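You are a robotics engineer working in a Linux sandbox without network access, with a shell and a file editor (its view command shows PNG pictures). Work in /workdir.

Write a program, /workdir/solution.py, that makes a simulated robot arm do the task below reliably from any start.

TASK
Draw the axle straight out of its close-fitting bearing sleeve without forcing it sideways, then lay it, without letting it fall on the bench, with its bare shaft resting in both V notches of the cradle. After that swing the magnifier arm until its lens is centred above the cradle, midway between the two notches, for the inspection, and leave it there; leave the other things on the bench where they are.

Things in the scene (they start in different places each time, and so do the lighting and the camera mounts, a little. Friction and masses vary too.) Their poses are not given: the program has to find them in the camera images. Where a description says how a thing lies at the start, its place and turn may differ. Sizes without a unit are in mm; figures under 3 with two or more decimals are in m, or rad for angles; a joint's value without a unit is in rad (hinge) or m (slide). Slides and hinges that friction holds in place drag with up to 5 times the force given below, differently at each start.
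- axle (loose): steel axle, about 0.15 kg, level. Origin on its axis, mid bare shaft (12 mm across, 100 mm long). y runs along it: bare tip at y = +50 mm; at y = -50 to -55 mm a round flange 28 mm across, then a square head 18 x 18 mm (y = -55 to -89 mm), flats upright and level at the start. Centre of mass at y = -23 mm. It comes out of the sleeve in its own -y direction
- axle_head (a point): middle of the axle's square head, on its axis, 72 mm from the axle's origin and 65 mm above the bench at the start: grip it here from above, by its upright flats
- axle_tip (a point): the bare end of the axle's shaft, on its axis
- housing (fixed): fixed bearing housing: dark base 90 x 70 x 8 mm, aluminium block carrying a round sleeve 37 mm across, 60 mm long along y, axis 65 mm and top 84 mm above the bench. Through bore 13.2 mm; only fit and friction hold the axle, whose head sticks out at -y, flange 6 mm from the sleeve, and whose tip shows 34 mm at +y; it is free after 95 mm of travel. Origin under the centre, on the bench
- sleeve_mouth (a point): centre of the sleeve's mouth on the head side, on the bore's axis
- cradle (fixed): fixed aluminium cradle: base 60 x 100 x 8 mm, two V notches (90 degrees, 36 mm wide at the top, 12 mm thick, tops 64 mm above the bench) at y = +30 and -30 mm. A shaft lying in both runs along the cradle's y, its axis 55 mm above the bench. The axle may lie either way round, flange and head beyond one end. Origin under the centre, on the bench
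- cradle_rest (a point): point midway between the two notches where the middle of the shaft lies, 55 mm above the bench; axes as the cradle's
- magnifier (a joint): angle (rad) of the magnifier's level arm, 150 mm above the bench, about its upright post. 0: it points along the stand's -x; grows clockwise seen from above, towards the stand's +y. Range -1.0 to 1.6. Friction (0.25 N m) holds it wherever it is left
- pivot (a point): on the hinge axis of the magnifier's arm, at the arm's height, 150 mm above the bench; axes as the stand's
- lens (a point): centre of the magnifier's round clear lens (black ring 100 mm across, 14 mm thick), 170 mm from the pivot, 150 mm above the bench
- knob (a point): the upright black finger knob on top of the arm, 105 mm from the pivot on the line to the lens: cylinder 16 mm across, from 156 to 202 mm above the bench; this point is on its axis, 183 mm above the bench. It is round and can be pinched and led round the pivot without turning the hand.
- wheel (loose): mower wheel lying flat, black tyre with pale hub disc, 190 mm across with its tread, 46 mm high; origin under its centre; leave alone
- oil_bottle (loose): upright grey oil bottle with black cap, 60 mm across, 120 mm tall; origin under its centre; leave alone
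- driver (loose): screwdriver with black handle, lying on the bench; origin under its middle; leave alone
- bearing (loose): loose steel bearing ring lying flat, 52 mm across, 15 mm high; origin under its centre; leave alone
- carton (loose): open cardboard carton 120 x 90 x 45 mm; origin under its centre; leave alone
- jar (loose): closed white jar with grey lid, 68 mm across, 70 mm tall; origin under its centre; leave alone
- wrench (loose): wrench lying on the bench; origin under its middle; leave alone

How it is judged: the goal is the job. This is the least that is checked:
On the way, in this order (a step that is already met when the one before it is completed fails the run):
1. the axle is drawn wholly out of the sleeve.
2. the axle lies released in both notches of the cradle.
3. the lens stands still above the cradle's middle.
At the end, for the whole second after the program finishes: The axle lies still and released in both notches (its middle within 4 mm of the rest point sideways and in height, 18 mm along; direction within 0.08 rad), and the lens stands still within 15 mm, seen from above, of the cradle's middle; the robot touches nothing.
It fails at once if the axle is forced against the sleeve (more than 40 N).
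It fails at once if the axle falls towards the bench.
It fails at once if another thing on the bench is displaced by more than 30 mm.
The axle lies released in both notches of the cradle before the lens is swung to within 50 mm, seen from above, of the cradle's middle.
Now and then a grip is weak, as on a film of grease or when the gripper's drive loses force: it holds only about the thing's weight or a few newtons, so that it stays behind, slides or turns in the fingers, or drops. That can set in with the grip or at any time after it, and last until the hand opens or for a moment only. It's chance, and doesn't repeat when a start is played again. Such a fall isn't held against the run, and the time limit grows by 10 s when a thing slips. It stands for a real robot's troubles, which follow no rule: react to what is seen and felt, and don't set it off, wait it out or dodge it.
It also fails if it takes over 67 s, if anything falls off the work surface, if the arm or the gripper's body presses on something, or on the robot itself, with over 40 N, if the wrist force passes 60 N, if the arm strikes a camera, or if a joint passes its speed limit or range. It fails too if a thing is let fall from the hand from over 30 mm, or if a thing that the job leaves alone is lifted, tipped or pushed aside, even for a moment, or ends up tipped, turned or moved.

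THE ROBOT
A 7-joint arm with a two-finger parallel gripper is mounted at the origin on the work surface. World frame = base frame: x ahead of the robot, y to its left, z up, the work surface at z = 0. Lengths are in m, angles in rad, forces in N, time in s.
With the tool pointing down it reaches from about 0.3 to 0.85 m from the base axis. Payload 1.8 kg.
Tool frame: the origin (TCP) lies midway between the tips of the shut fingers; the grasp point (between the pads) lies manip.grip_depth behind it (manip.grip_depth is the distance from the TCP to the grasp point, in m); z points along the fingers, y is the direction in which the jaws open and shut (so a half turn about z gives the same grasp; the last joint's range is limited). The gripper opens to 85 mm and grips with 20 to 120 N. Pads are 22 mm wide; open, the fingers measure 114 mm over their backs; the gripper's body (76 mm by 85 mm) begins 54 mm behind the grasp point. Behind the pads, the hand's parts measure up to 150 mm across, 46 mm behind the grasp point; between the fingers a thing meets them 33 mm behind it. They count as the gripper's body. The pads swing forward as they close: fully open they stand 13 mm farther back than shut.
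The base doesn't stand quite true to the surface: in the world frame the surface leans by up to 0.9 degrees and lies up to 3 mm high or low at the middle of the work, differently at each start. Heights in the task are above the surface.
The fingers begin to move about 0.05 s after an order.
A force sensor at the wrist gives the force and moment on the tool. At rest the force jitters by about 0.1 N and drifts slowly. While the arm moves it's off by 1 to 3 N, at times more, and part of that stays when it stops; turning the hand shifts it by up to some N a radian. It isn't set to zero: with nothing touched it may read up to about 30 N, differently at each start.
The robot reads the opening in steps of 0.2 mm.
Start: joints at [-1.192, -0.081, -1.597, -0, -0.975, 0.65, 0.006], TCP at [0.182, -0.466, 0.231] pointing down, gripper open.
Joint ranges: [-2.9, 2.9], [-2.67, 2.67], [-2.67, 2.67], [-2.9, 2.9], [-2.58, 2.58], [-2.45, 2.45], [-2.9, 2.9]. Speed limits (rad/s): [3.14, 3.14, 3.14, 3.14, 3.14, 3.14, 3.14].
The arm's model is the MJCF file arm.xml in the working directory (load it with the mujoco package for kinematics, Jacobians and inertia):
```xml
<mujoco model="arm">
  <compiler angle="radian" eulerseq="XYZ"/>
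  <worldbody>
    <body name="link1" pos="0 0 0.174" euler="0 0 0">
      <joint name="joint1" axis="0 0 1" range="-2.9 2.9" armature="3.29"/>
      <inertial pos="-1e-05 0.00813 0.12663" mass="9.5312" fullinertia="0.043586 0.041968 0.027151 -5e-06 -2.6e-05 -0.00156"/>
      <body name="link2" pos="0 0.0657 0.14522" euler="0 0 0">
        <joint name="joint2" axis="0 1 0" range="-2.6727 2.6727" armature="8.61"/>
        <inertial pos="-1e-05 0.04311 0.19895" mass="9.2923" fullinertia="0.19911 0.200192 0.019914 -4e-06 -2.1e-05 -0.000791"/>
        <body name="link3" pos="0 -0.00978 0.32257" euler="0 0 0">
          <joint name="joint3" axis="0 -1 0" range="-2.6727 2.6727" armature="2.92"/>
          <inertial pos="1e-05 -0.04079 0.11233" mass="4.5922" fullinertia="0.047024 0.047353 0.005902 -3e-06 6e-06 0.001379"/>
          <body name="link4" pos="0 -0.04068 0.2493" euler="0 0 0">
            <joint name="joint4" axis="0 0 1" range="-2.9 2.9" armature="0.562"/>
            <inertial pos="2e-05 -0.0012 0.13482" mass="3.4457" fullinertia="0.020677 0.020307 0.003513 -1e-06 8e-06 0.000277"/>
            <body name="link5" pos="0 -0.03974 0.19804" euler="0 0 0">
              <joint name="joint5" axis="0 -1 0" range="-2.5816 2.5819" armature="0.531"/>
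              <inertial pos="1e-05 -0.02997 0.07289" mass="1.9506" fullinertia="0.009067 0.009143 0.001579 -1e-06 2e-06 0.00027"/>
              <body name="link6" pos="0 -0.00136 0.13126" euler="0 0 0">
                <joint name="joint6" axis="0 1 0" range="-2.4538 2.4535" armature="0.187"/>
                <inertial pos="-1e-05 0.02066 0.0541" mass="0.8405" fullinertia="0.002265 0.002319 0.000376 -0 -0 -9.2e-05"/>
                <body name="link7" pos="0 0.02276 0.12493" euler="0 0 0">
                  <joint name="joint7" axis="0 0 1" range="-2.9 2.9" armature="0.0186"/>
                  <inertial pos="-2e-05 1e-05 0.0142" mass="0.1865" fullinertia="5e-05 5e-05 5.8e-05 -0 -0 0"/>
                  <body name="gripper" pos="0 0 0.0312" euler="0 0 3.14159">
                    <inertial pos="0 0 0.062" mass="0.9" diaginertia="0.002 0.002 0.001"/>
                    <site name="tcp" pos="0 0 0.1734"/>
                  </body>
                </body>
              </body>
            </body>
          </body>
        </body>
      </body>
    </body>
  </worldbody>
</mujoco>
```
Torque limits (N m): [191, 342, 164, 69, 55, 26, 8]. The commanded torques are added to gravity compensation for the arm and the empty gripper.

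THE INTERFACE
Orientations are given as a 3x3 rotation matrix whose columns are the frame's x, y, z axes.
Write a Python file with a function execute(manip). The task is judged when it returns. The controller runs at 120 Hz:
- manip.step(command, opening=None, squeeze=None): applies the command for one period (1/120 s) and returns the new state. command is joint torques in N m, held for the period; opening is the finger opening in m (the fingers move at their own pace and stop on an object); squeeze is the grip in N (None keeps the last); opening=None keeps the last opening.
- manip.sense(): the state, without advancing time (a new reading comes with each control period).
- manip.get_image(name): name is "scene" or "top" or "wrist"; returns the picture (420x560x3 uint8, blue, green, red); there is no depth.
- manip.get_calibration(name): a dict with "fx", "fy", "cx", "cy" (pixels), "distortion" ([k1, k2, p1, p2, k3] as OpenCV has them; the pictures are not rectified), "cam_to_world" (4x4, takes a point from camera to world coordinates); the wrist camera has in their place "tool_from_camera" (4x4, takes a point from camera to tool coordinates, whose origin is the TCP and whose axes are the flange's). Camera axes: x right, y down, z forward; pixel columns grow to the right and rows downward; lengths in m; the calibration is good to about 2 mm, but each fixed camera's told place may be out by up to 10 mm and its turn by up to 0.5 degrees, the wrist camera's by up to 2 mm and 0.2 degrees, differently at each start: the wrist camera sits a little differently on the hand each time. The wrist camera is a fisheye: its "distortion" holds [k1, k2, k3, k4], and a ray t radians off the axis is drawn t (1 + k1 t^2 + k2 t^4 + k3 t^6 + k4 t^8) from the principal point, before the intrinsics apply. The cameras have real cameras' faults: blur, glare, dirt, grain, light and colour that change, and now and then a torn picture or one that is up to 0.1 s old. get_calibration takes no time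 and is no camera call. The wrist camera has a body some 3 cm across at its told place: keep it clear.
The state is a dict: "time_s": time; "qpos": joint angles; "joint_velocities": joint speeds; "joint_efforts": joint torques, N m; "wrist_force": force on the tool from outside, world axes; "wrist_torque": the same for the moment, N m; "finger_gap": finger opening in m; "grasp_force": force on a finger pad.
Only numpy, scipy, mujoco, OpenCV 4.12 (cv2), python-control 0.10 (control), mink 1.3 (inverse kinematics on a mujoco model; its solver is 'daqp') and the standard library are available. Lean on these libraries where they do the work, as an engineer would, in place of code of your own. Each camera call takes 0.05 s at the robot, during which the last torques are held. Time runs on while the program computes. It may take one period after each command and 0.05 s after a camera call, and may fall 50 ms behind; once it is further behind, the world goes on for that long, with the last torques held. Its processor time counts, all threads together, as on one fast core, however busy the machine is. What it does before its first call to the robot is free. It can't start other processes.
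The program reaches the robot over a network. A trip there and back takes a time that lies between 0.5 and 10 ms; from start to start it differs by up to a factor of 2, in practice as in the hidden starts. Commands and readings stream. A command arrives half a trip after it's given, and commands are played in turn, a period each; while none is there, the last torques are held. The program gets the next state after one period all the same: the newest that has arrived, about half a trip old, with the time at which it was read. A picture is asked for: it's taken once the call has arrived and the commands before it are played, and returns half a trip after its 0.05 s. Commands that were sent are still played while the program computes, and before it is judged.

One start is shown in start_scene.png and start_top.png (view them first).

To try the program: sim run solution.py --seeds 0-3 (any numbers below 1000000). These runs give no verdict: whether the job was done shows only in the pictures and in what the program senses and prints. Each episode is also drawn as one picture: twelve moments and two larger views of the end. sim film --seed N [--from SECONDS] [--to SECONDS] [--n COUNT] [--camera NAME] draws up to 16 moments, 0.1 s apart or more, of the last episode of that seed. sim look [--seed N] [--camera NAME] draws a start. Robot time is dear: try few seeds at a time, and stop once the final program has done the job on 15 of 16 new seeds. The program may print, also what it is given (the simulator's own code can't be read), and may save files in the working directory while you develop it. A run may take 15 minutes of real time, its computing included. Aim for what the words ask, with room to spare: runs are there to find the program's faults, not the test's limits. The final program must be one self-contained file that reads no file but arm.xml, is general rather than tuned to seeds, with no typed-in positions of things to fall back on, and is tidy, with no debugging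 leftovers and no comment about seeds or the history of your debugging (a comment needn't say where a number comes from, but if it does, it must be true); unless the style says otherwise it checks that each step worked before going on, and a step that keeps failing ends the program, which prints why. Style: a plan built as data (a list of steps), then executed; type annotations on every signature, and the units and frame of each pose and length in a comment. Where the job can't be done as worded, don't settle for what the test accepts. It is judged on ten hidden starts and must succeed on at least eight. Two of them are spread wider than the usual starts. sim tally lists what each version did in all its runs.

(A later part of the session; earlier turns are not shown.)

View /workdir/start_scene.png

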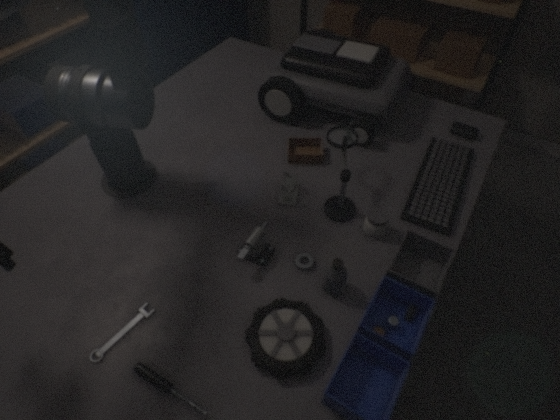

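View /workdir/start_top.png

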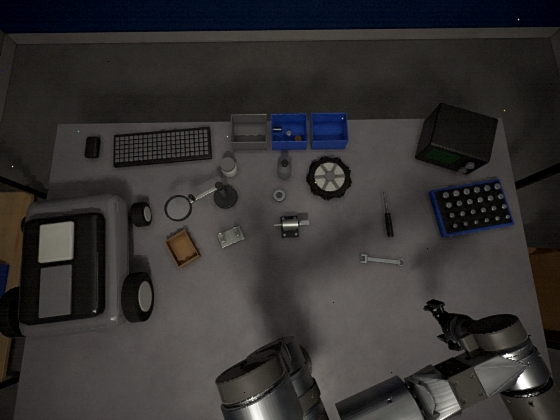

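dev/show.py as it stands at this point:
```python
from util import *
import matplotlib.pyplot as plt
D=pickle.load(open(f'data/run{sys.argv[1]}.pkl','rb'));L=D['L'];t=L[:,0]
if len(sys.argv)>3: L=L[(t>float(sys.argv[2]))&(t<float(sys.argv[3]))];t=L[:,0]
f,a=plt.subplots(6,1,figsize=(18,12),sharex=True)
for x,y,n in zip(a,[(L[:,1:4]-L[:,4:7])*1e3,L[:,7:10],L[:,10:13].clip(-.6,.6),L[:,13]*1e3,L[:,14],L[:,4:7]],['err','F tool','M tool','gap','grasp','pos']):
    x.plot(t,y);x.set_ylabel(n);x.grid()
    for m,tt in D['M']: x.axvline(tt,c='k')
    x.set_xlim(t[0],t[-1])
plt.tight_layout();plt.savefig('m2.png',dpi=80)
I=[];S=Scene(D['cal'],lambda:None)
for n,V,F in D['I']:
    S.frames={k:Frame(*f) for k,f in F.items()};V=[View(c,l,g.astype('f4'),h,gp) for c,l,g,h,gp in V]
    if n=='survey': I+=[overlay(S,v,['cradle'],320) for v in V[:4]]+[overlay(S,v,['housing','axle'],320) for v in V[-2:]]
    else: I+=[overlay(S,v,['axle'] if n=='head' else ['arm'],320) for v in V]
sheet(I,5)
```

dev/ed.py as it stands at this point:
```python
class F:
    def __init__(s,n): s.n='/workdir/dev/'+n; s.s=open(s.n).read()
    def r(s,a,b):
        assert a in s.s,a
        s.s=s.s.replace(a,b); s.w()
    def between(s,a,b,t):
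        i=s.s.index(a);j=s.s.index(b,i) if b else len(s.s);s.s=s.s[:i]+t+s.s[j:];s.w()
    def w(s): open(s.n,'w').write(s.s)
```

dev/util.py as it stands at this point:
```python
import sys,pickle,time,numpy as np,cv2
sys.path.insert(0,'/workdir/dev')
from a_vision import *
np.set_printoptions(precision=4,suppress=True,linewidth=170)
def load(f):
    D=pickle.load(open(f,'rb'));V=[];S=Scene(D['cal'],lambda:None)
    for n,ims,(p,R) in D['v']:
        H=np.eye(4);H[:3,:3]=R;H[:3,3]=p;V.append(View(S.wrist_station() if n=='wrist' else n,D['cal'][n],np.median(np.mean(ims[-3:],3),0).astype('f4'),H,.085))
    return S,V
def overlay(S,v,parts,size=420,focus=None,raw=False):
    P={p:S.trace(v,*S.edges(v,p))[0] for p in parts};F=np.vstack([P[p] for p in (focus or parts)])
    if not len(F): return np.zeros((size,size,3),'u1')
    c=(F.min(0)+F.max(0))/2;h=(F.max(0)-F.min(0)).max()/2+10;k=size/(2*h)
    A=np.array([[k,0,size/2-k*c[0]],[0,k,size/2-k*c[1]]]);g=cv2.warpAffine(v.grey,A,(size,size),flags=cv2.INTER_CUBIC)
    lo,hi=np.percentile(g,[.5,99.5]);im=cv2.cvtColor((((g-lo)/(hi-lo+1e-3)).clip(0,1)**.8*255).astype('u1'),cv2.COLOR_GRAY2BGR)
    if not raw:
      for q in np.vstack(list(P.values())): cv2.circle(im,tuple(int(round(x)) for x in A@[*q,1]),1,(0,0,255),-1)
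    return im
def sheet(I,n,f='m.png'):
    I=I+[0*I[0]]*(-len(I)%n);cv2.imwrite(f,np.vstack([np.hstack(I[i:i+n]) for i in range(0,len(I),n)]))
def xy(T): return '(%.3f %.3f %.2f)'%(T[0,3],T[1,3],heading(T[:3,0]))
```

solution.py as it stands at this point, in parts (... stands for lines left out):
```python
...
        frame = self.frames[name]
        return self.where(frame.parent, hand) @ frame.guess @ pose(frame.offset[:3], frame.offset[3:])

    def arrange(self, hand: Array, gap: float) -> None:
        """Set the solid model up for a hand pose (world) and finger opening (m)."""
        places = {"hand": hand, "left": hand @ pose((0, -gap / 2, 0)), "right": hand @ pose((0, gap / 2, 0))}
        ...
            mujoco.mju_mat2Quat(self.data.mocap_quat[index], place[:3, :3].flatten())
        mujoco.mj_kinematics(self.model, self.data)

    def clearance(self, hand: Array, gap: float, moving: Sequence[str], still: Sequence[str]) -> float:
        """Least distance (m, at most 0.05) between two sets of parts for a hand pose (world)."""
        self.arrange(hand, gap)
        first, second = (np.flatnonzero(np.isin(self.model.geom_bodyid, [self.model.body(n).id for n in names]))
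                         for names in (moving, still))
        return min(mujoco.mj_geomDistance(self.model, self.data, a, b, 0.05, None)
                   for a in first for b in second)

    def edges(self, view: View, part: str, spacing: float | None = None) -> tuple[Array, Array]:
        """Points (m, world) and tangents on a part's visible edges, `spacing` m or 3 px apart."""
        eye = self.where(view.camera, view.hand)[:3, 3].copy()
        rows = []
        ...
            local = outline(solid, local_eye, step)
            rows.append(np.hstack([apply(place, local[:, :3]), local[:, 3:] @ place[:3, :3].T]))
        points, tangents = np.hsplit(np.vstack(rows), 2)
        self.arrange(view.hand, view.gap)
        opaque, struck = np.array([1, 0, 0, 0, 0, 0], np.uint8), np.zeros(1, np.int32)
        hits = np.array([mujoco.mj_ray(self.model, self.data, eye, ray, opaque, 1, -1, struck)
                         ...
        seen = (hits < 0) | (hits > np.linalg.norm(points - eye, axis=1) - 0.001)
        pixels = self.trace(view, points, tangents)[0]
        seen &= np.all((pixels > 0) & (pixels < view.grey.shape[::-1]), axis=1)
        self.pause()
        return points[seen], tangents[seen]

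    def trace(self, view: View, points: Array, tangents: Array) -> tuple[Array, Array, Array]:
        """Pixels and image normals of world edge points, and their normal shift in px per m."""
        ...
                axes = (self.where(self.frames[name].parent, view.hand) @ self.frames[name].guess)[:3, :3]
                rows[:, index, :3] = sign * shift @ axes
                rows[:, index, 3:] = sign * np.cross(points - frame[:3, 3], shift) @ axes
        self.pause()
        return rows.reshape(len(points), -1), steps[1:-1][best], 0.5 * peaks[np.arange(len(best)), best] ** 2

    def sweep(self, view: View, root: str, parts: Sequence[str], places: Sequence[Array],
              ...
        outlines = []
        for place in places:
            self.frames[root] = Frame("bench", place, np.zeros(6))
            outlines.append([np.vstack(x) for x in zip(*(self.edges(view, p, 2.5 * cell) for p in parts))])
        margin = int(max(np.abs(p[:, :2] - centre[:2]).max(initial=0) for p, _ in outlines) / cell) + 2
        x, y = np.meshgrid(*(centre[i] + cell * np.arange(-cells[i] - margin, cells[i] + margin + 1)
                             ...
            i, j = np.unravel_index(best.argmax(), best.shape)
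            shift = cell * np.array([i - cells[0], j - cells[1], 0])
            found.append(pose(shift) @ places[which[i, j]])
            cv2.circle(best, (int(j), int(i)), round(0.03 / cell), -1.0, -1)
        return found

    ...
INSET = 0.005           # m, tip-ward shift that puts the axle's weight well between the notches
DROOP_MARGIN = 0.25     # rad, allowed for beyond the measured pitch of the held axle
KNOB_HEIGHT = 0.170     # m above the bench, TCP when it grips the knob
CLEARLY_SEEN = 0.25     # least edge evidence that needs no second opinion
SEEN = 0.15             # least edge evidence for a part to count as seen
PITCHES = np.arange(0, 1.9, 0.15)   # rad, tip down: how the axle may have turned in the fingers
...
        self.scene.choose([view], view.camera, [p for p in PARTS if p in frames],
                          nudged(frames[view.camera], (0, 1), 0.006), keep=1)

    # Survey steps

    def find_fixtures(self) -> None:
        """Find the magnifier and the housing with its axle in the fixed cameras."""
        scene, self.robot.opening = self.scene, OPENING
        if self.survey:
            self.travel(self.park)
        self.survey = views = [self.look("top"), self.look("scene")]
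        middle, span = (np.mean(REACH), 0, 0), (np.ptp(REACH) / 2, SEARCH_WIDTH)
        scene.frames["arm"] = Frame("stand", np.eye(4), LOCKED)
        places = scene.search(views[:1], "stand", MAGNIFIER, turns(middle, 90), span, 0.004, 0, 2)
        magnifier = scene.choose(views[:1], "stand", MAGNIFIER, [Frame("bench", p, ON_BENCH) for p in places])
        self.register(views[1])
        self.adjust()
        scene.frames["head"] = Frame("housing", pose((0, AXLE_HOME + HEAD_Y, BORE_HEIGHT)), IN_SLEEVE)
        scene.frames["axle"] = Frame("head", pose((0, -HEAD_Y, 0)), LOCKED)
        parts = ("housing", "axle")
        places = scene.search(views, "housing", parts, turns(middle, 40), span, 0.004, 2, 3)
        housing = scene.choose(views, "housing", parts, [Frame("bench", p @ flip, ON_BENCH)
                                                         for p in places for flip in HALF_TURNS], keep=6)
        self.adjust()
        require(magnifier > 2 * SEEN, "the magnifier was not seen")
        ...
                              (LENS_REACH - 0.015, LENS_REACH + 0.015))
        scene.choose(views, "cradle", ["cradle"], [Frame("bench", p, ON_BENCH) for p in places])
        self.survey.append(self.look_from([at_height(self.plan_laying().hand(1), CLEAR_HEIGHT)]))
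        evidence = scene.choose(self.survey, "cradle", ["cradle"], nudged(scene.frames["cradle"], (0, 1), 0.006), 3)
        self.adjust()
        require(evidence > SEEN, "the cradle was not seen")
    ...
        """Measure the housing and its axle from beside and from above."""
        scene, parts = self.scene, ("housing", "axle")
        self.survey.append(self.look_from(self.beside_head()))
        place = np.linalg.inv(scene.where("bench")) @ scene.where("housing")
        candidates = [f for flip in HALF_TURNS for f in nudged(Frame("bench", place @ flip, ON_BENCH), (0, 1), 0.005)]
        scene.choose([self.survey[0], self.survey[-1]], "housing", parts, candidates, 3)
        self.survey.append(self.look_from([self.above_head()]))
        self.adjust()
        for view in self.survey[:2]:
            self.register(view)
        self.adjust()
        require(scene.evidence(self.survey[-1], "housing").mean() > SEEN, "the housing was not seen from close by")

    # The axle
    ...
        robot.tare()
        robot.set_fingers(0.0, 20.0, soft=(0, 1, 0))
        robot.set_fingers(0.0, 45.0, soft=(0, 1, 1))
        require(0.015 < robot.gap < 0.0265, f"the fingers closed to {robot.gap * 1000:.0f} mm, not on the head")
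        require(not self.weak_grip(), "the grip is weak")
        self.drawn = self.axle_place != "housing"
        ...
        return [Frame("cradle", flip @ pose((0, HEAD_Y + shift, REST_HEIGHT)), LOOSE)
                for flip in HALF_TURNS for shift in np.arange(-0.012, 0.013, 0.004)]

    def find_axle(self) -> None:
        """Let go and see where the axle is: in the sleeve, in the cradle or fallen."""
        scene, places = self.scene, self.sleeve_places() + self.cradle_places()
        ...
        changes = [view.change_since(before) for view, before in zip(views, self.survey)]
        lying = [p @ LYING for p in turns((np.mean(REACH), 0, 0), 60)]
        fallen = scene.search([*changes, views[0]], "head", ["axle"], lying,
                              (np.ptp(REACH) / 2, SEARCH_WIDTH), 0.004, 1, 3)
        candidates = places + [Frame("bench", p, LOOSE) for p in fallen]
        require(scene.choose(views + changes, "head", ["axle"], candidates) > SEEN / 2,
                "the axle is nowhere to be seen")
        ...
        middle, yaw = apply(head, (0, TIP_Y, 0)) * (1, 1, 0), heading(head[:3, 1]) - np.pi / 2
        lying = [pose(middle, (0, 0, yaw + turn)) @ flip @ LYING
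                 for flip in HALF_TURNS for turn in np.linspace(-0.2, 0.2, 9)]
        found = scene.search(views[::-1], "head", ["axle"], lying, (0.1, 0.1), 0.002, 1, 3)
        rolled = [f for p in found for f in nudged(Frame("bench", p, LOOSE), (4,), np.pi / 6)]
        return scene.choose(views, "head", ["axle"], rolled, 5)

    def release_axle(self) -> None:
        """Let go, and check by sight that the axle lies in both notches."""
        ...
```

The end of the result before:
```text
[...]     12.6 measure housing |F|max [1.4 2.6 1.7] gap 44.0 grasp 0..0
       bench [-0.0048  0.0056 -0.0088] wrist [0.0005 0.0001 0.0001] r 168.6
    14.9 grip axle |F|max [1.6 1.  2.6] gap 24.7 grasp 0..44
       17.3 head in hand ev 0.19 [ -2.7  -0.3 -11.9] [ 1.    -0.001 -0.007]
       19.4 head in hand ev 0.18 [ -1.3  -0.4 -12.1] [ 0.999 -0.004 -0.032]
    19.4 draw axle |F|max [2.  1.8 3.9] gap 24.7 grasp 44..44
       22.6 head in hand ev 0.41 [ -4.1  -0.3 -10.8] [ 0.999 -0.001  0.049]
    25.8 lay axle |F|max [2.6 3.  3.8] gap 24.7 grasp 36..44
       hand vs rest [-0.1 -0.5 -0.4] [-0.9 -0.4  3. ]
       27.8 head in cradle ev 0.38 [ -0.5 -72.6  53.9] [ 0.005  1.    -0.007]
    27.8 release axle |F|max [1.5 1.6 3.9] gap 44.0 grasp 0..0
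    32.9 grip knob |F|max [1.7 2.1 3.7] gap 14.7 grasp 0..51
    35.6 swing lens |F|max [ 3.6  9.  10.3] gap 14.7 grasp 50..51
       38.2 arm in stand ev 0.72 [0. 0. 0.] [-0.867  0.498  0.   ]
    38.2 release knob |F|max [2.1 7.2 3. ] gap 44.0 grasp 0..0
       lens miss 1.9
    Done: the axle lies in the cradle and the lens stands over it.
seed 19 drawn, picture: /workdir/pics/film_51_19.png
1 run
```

```bash
cd /workdir; python dev/show.py 19; cp m.png m3.png; python dev/show.py 18; python -c "
import cv2;a=cv2.imread('m.png');cv2.imwrite('m4.png',cv2.resize(a[320:1600],None,fx=.8,fy=.8))"; python dev/show.py 17 19 26
```

View /workdir/m3.png

View /workdir/m.png

View /workdir/m2.png

View /workdir/m4.png

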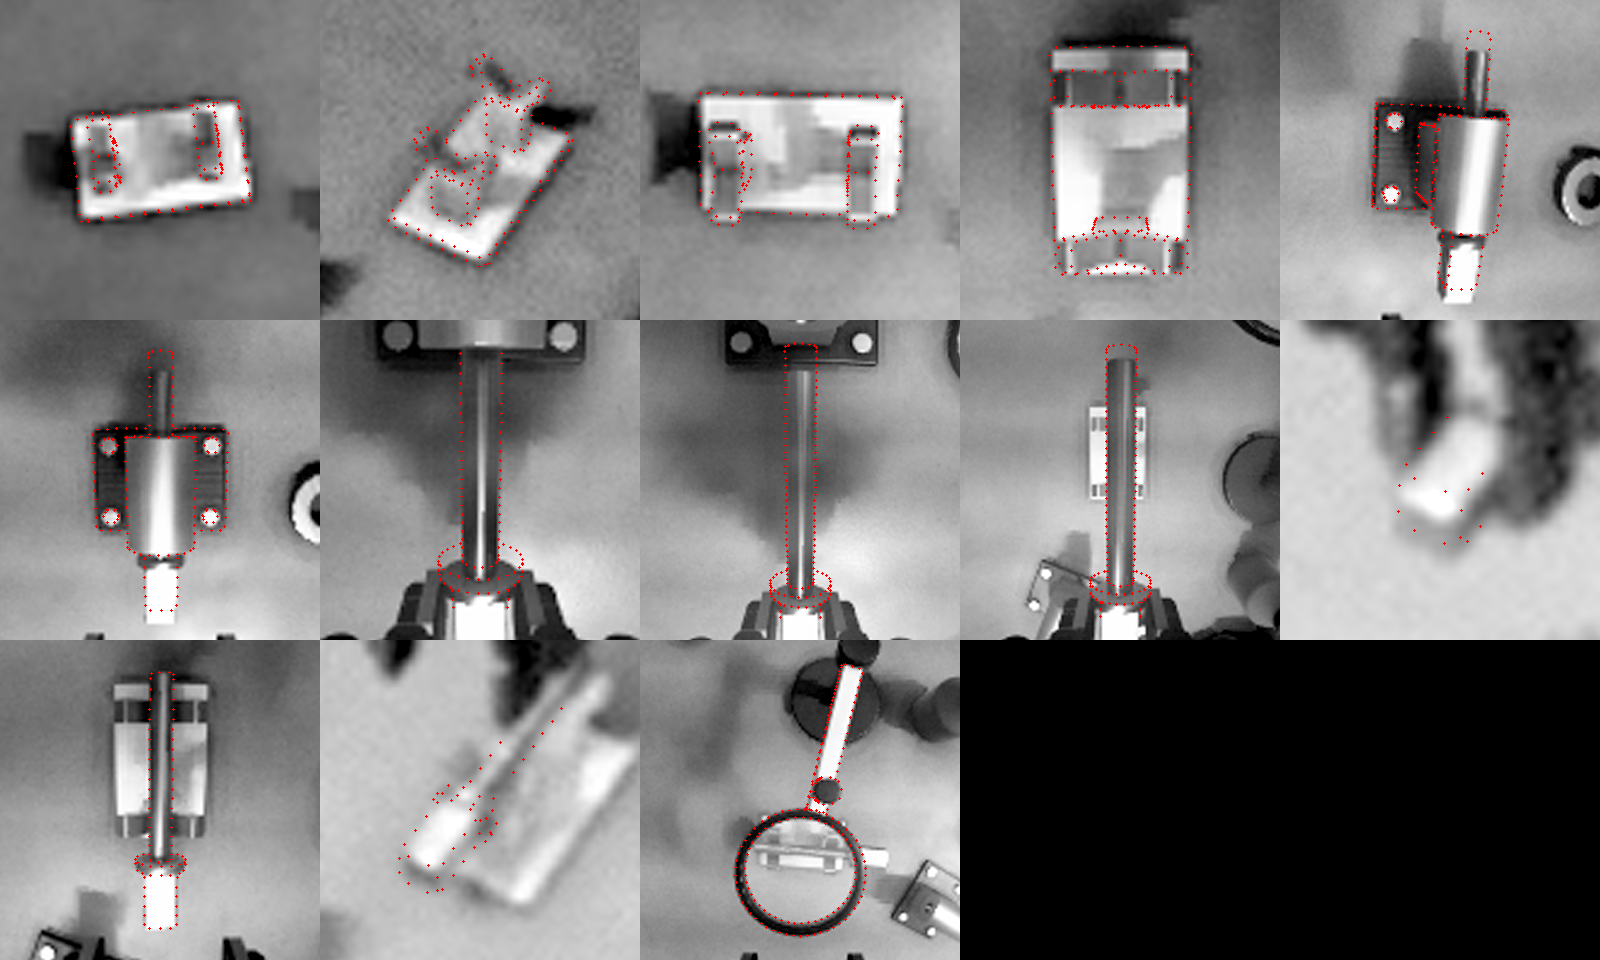

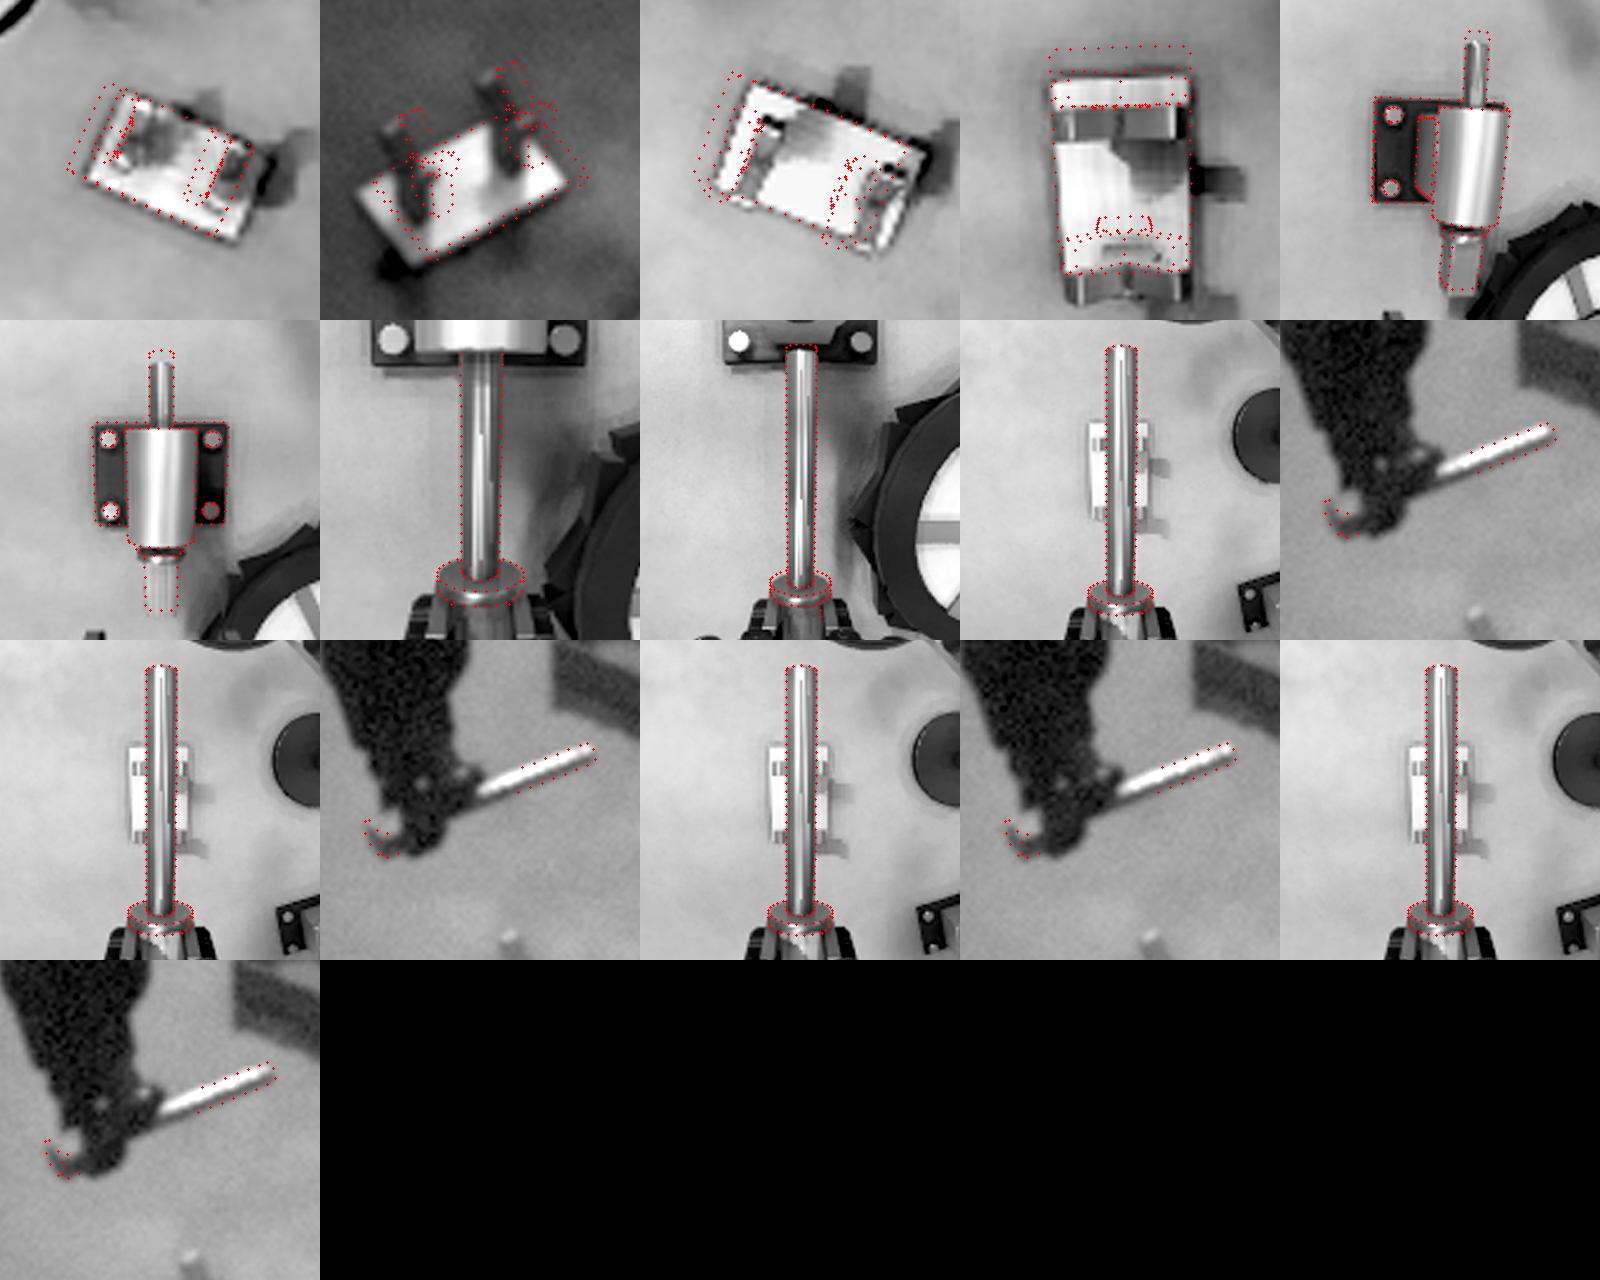

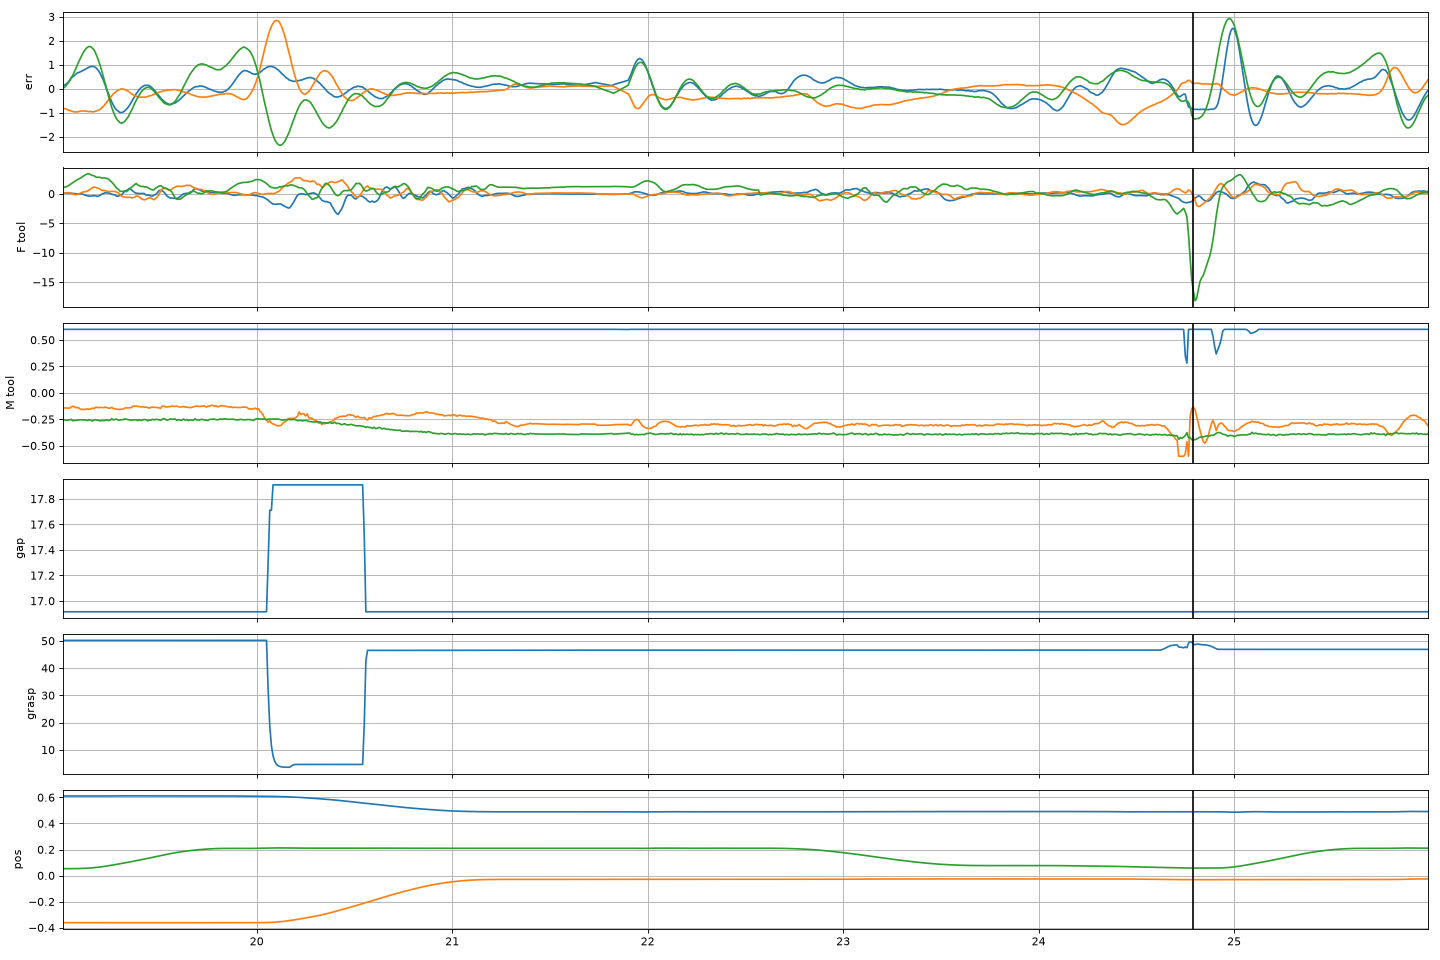

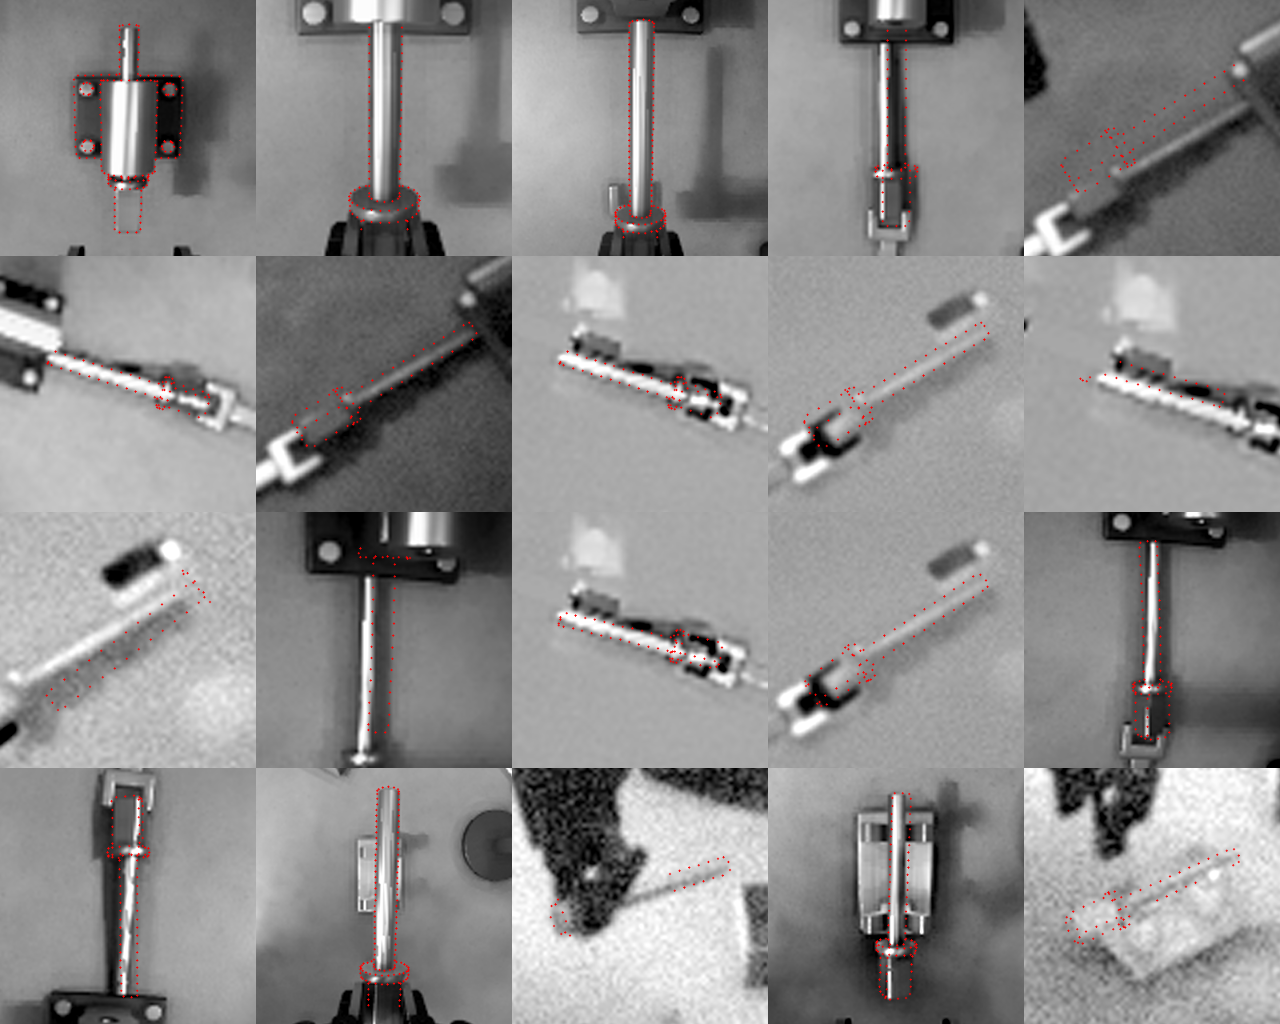

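```bash
cd /workdir/dev; python - <<'E'
from ed import F
v=F('a_vision.py')
v.between("    def arrange","    def clearance",'''    def arrange(self, hand: Array, gap: float, parts: Sequence[str]) -> None:
        """Set these parts of the solid model up for a hand pose (world) and finger opening (m)."""
        places = {"hand": hand, "left": hand @ pose((0, -gap / 2, 0)), "right": hand @ pose((0, gap / 2, 0))}
        places |= {name: self.where(name, hand) for name in parts if name in self.frames}
        for index, name in enumerate(PARTS):
            place = places[name] if name in places and name in parts else pose(-5 * UP)     # else out of sight
            self.data.mocap_pos[index] = place[:3, 3]
            mujoco.mju_mat2Quat(self.data.mocap_quat[index], place[:3, :3].flatten())
        mujoco.mj_kinematics(self.model, self.data)

''')
v.r("self.arrange(hand, gap)\n","self.pause()\n        self.arrange(hand, gap, (*moving, *still))\n")
v.r('''    def edges(self, view: View, part: str, spacing: float | None = None) -> tuple[Array, Array]:
        """Points (m, world) and tangents on a part's visible edges, `spacing` m or 3 px apart."""''','''    def edges(self, view: View, part: str, spacing: float | None = None,
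              among: Sequence[str] = tuple(PARTS)) -> tuple[Array, Array]:
        """Points (m, world) and tangents on the edges of a part that show `among` those parts.

        The points lie `spacing` (m) apart, or about 3 px.
        """''')
v.r("self.arrange(view.hand, view.gap)","self.arrange(view.hand, view.gap, among)")
v.r("self.edges(view, p, 2.5 * cell)","self.edges(view, p, 2.5 * cell, parts)")
v.r("round(0.03 / cell), -1.0","5, -1.0")
t=F('c_task.py')
t.r("pose((0, AXLE_HOME + HEAD_Y, BORE_HEIGHT)), IN_SLEEVE)\n        scene","pose((0, AXLE_HOME + HEAD_Y, BORE_HEIGHT)), LOCKED)\n        scene")
t.between('        evidence = scene.choose(self.survey, "cradle"',"        self.adjust()",'''        evidence = self.pin_down([self.survey[-1], *views], "cradle", ["cradle"], HALF_TURNS[:1])
''')
t.between("        place = np.linalg.inv(scene.where(\"bench\")) @ scene.where(\"housing\")","        self.survey.append(self.look_from([self.above_head()]))",'''        self.pin_down([self.survey[-1], self.survey[0]], "housing", parts, HALF_TURNS)
''')
t.r("    # Survey steps",'''    def pin_down(self, views: Sequence[View], root: str, parts: Sequence[str], flips: Sequence[Array]) -> float:
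        """Search finely round a fixture's rough pose, turned by each of `flips`; return its evidence."""
        scene = self.scene
        rough = np.linalg.inv(scene.where("bench")) @ scene.where(root)
        places = [rough @ flip @ pose(turn=yaw * UP) for flip in flips for yaw in np.linspace(-0.12, 0.12, 7)]
        found = scene.search(views, root, parts, places, (0.03, 0.03), 0.0015, 1, 4)
        return scene.choose(views, root, parts, [Frame("bench", p, ON_BENCH) for p in found])

    # Survey steps''')
t.r('''        require(scene.evidence(self.survey[-1], "housing")''','''        scene.choose(self.survey[-2:], "head", ["axle"], self.sleeve_places()[:5], 2)
        require(scene.evidence(self.survey[-1], "housing")''')
t.r('''        found = scene.search(views[::-1], "head", ["axle"], lying, (0.1, 0.1), 0.002, 1, 3)
        rolled = [f for p in found for f in nudged(Frame("bench", p, LOOSE), (4,), np.pi / 6)]
        return scene.choose(views, "head", ["axle"], rolled, 5)
''','''        found = scene.search(views[::-1], "head", ["axle"], lying, (0.1, 0.1), 0.002, 1, 6)
        rolled = [f for frame in self.bench_places(found) for f in nudged(frame, (4,), np.pi / 6)]
        return scene.choose(views, "head", ["axle"], rolled, 6)
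''')
t.r('0.004, 1, 3)\n        candidates = places + [Frame("bench", p, LOOSE) for p in fallen]','0.004, 1, 6)\n        candidates = places + self.bench_places(fallen)')
t.r("    def find_axle",'''    def bench_places(self, heads: Sequence[Array]) -> list[Frame]:
        """Head frames for these poses (bench frame), less any that put the axle inside a fixture."""
        def possible(frame: Frame) -> bool:
            self.scene.frames["head"] = frame
            return self.scene.clearance(self.park, OPENING, ["axle"], FIXTURES) > -0.009

        frames = [Frame("bench", head, LOOSE) for head in heads]
        return list(filter(possible, frames)) or frames

    def find_axle''')
t.r("        require(0.015 < robot.gap < 0.0265,","        widest = 0.020 if self.axle_place == \"housing\" else 0.0265     # m; a loose head may lie corner up\n        require(0.015 < robot.gap < widest,")
t.r("""        scene, self.robot.opening = self.scene, OPENING
        if self.survey:
            self.travel(self.park)
""","""        self.robot.opening = OPENING
        if self.survey:
            self.travel(self.park)
        self.scene = scene = Scene(self.lenses, self.robot.keep_up)
""")
t.r("CLEARLY_SEEN = 0.25","CLEARLY_SEEN = 0.25")
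E
cat > replay.py <<'E'
import sys,pickle,glob,time,os
os.system('cat dev/a_vision.py dev/b_robot.py dev/c_task.py > solution.py')
sys.path.insert(0,'.');import solution as s,numpy as np,cv2
from util import overlay,sheet,xy
from multiprocessing import Pool
def one(n):
    cv2.setNumThreads(1)
    D=pickle.load(open(f'data/run{n}.pkl','rb'));_,V,F=[x for x in D['I'] if x[0]=='survey'][0];V=list(V)
    class M:
        def sense(_): return dict(qpos=np.array([-1.192,-.081,-1.597,0,-.975,.65,0]),wrist_force=np.zeros(3))
        def get_calibration(_,k): return D['cal'][k]
    s.Robot.keep_up=lambda _:None
    J=s.Job(M());J.travel=lambda *a,**k:True
    def look(camera='wrist'):
        c,l,g,h,gp=V.pop(0);g=g.astype('f4')
        if camera=='wrist' and os.environ.get('BLOW'): g=np.minimum(255,g*300/np.median(g[100:230,220:340]))
        return s.View(J.scene.wrist_station() if camera=='wrist' else camera,l,g,h,gp)
    J.look=look;t=time.process_time();log=[];ch=s.Scene.choose
    def c(S,views,root,parts,cands,keep=4):
        r=ch(S,views,root,parts,cands,keep);b=S.frames[root];B=S.where(root) if root in('cradle','housing','stand') else None
        if B is not None:
            def sg(f): S.frames[root]=f;return sum(e.sum()/len(e)**.5 for e in [S.evidence(v,p) for v in views for p in parts])
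            o=[sg(f)*(np.abs(S.where(root)-B)[:2,3].max()>.004 or np.abs(S.where(root)-B).max()>1) for f in cands];log.append('%s %.2f/%.2f'%(root[:2],r,max(o)/sg(b)))
        return r
    s.Scene.choose=c
    try: J.find_fixtures();J.find_cradle();J.measure_housing()
    except s.StepFailed as e: return f'{n} FAIL {e} {log}',[]
    finally: s.Scene.choose=ch
    S=J.scene;O=s.Scene(D['cal'],None);O.frames={k:s.Frame(*f) for k,f in F.items()}
    d=lambda k:((S.where(k)-O.where(k))[:3,3]*1e3).round(1)
    return f"{n} {time.process_time()-t:.1f}s {' '.join(log)} dcr {d('cradle')} dhead {d('head')} slide {1e3*(np.linalg.inv(S.where('housing'))@S.where('head'))[1,3]+58:.1f} r {1e3*np.linalg.norm((S.where('stand')-S.where('cradle'))[:3,3]):.1f}",[overlay(S,J.survey[3],['cradle'],230),overlay(S,J.survey[5],['housing','axle'],230)]
R=Pool(4).map(one,[int(a) for a in sys.argv[1:]])
for r in R: print(r[0])
sheet(sum((r[1] for r in R),[]),8)
E
cd ..; OMP_NUM_THREADS=1 python dev/replay.py $(seq 0 19)
```

View /workdir/m.png

```text
0 4.4s st 0.54/0.46 ho 0.27/0.77 cr 0.25/0.66 cr 0.25/0.55 ho 0.53/0.67 dcr [ 0.  -0.   0.2] dhead [-0.9 -3.1 -0.6] slide 0.8 r 169.6
1 4.4s st 0.62/0.62 ho 0.34/0.71 cr 0.37/0.61 cr 0.41/0.56 ho 0.51/0.49 dcr [ 0.1 -0.1  0.2] dhead [ 0.4 -0.8 -0. ] slide 3.5 r 170.3
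2 4.5s st 0.60/0.00 ho 0.37/0.81 cr 0.31/0.70 cr 0.38/0.64 ho 0.47/0.71 dcr [-0.   0.1 -0.1] dhead [ 0.4  0.8 -0.3] slide 4.1 r 168.9
3 4.4s st 0.68/0.44 ho 0.35/0.80 cr 0.28/0.63 cr 0.32/0.56 ho 0.56/0.64 dcr [ 0.1  0.  -0.3] dhead [ 0.4 -4.9 -0.2] slide 0.0 r 168.8
4 4.5s st 0.68/0.53 ho 0.31/0.84 cr 0.32/0.59 cr 0.33/0.57 ho 0.50/0.43 dcr [-0.  -0.1  0.2] dhead [0.  0.  0.3] slide -0.2 r 170.4
5 4.5s st 0.57/0.25 ho 0.31/0.72 cr 0.37/0.64 cr 0.39/0.56 ho 0.57/0.56 dcr [0. 0. 0.] dhead [ 0.  -0.3 -0.2] slide 0.1 r 171.1
6 4.5s st 0.61/0.00 ho 0.37/0.76 cr 0.29/0.70 cr 0.31/0.58 ho 0.41/0.56 dcr [-0.  -0.   0.3] dhead [-0.4 -5.1  0.1] slide 1.0 r 172.1
7 4.5s st 0.64/0.00 ho 0.34/0.78 cr 0.36/0.55 cr 0.39/0.51 ho 0.52/0.61 dcr [ 0.   0.  -0.2] dhead [-0.4 -4.6 -0.4] slide 0.8 r 170.0
8 4.4s st 0.63/0.00 ho 0.43/0.80 cr 0.34/0.49 cr 0.38/0.49 ho 0.53/0.57 dcr [0. 0. 0.] dhead [ 1.  -4.4 -0. ] slide -0.3 r 171.0
9 4.4s st 0.48/0.47 ho 0.42/0.76 cr 0.34/0.57 cr 0.37/0.53 ho 0.50/0.51 dcr [-0.1 -0.   0. ] dhead [-0.  -0.4  0.1] slide 1.4 r 170.6
10 4.4s st 0.60/0.40 ho 0.36/0.78 cr 0.34/0.63 cr 0.37/0.59 ho 0.50/0.66 dcr [ 0. -0.  0.] dhead [-0.5 -2.3  0.1] slide -0.2 r 169.0
11 4.4s st 0.64/0.00 ho 0.36/0.67 cr 0.31/0.47 cr 0.34/0.45 ho 0.46/0.47 dcr [ 0. -0.  0.] dhead [-0.   0.1 -0. ] slide 0.7 r 169.2
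12 4.5s st 0.68/0.40 ho 0.45/0.83 cr 0.35/0.40 cr 0.36/0.42 ho 0.55/0.56 dcr [0. 0. 0.] dhead [-0.  -0.3  0.1] slide -0.6 r 170.1
13 4.4s st 0.59/0.46 ho 0.40/0.90 cr 0.34/0.69 cr 0.36/0.67 ho 0.52/0.72 dcr [-0.  -0.   0.1] dhead [-0.6 -4.   0.1] slide 1.3 r 170.0
14 4.3s st 0.56/0.41 ho 0.41/0.79 cr 0.24/0.63 cr 0.31/0.52 ho 0.49/0.54 dcr [ 0.  0. -0.] dhead [ 0.7 -2.5 -0.1] slide 0.4 r 168.5
15 4.4s st 0.63/0.51 ho 0.32/0.82 cr 0.31/0.61 cr 0.40/0.55 ho 0.44/0.62 dcr [ 0. -0.  0.] dhead [0.  0.3 0.2] slide -0.1 r 170.5
16 4.6s st 0.61/0.00 ho 0.38/0.78 cr 0.29/0.60 cr 0.35/0.56 ho 0.48/0.54 dcr [0. 0. 0.] dhead [-0.8 -6.6  0.1] slide -1.1 r 169.5
17 4.6s st 0.70/0.66 ho 0.31/0.60 cr 0.32/0.63 cr 0.36/0.74 ho 0.57/0.52 dcr [ -4.6 -11.6  -0.3] dhead [-0.5 -5.5 -0.3] slide -0.2 r 171.9
18 4.5s st 0.61/0.46 ho 0.31/0.76 cr 0.31/0.52 cr 0.38/0.49 ho 0.49/0.51 dcr [-0. -0. -0.] dhead [-0.2 -0.4  0. ] slide 0.7 r 169.8
19 4.7s st 0.64/0.00 ho 0.40/0.84 cr 0.39/0.61 cr 0.42/0.56 ho 0.49/0.56 dcr [ 0.1  0.  -0.1] dhead [-2.6 -8.5 -0.4] slide 0.5 r 168.6
```

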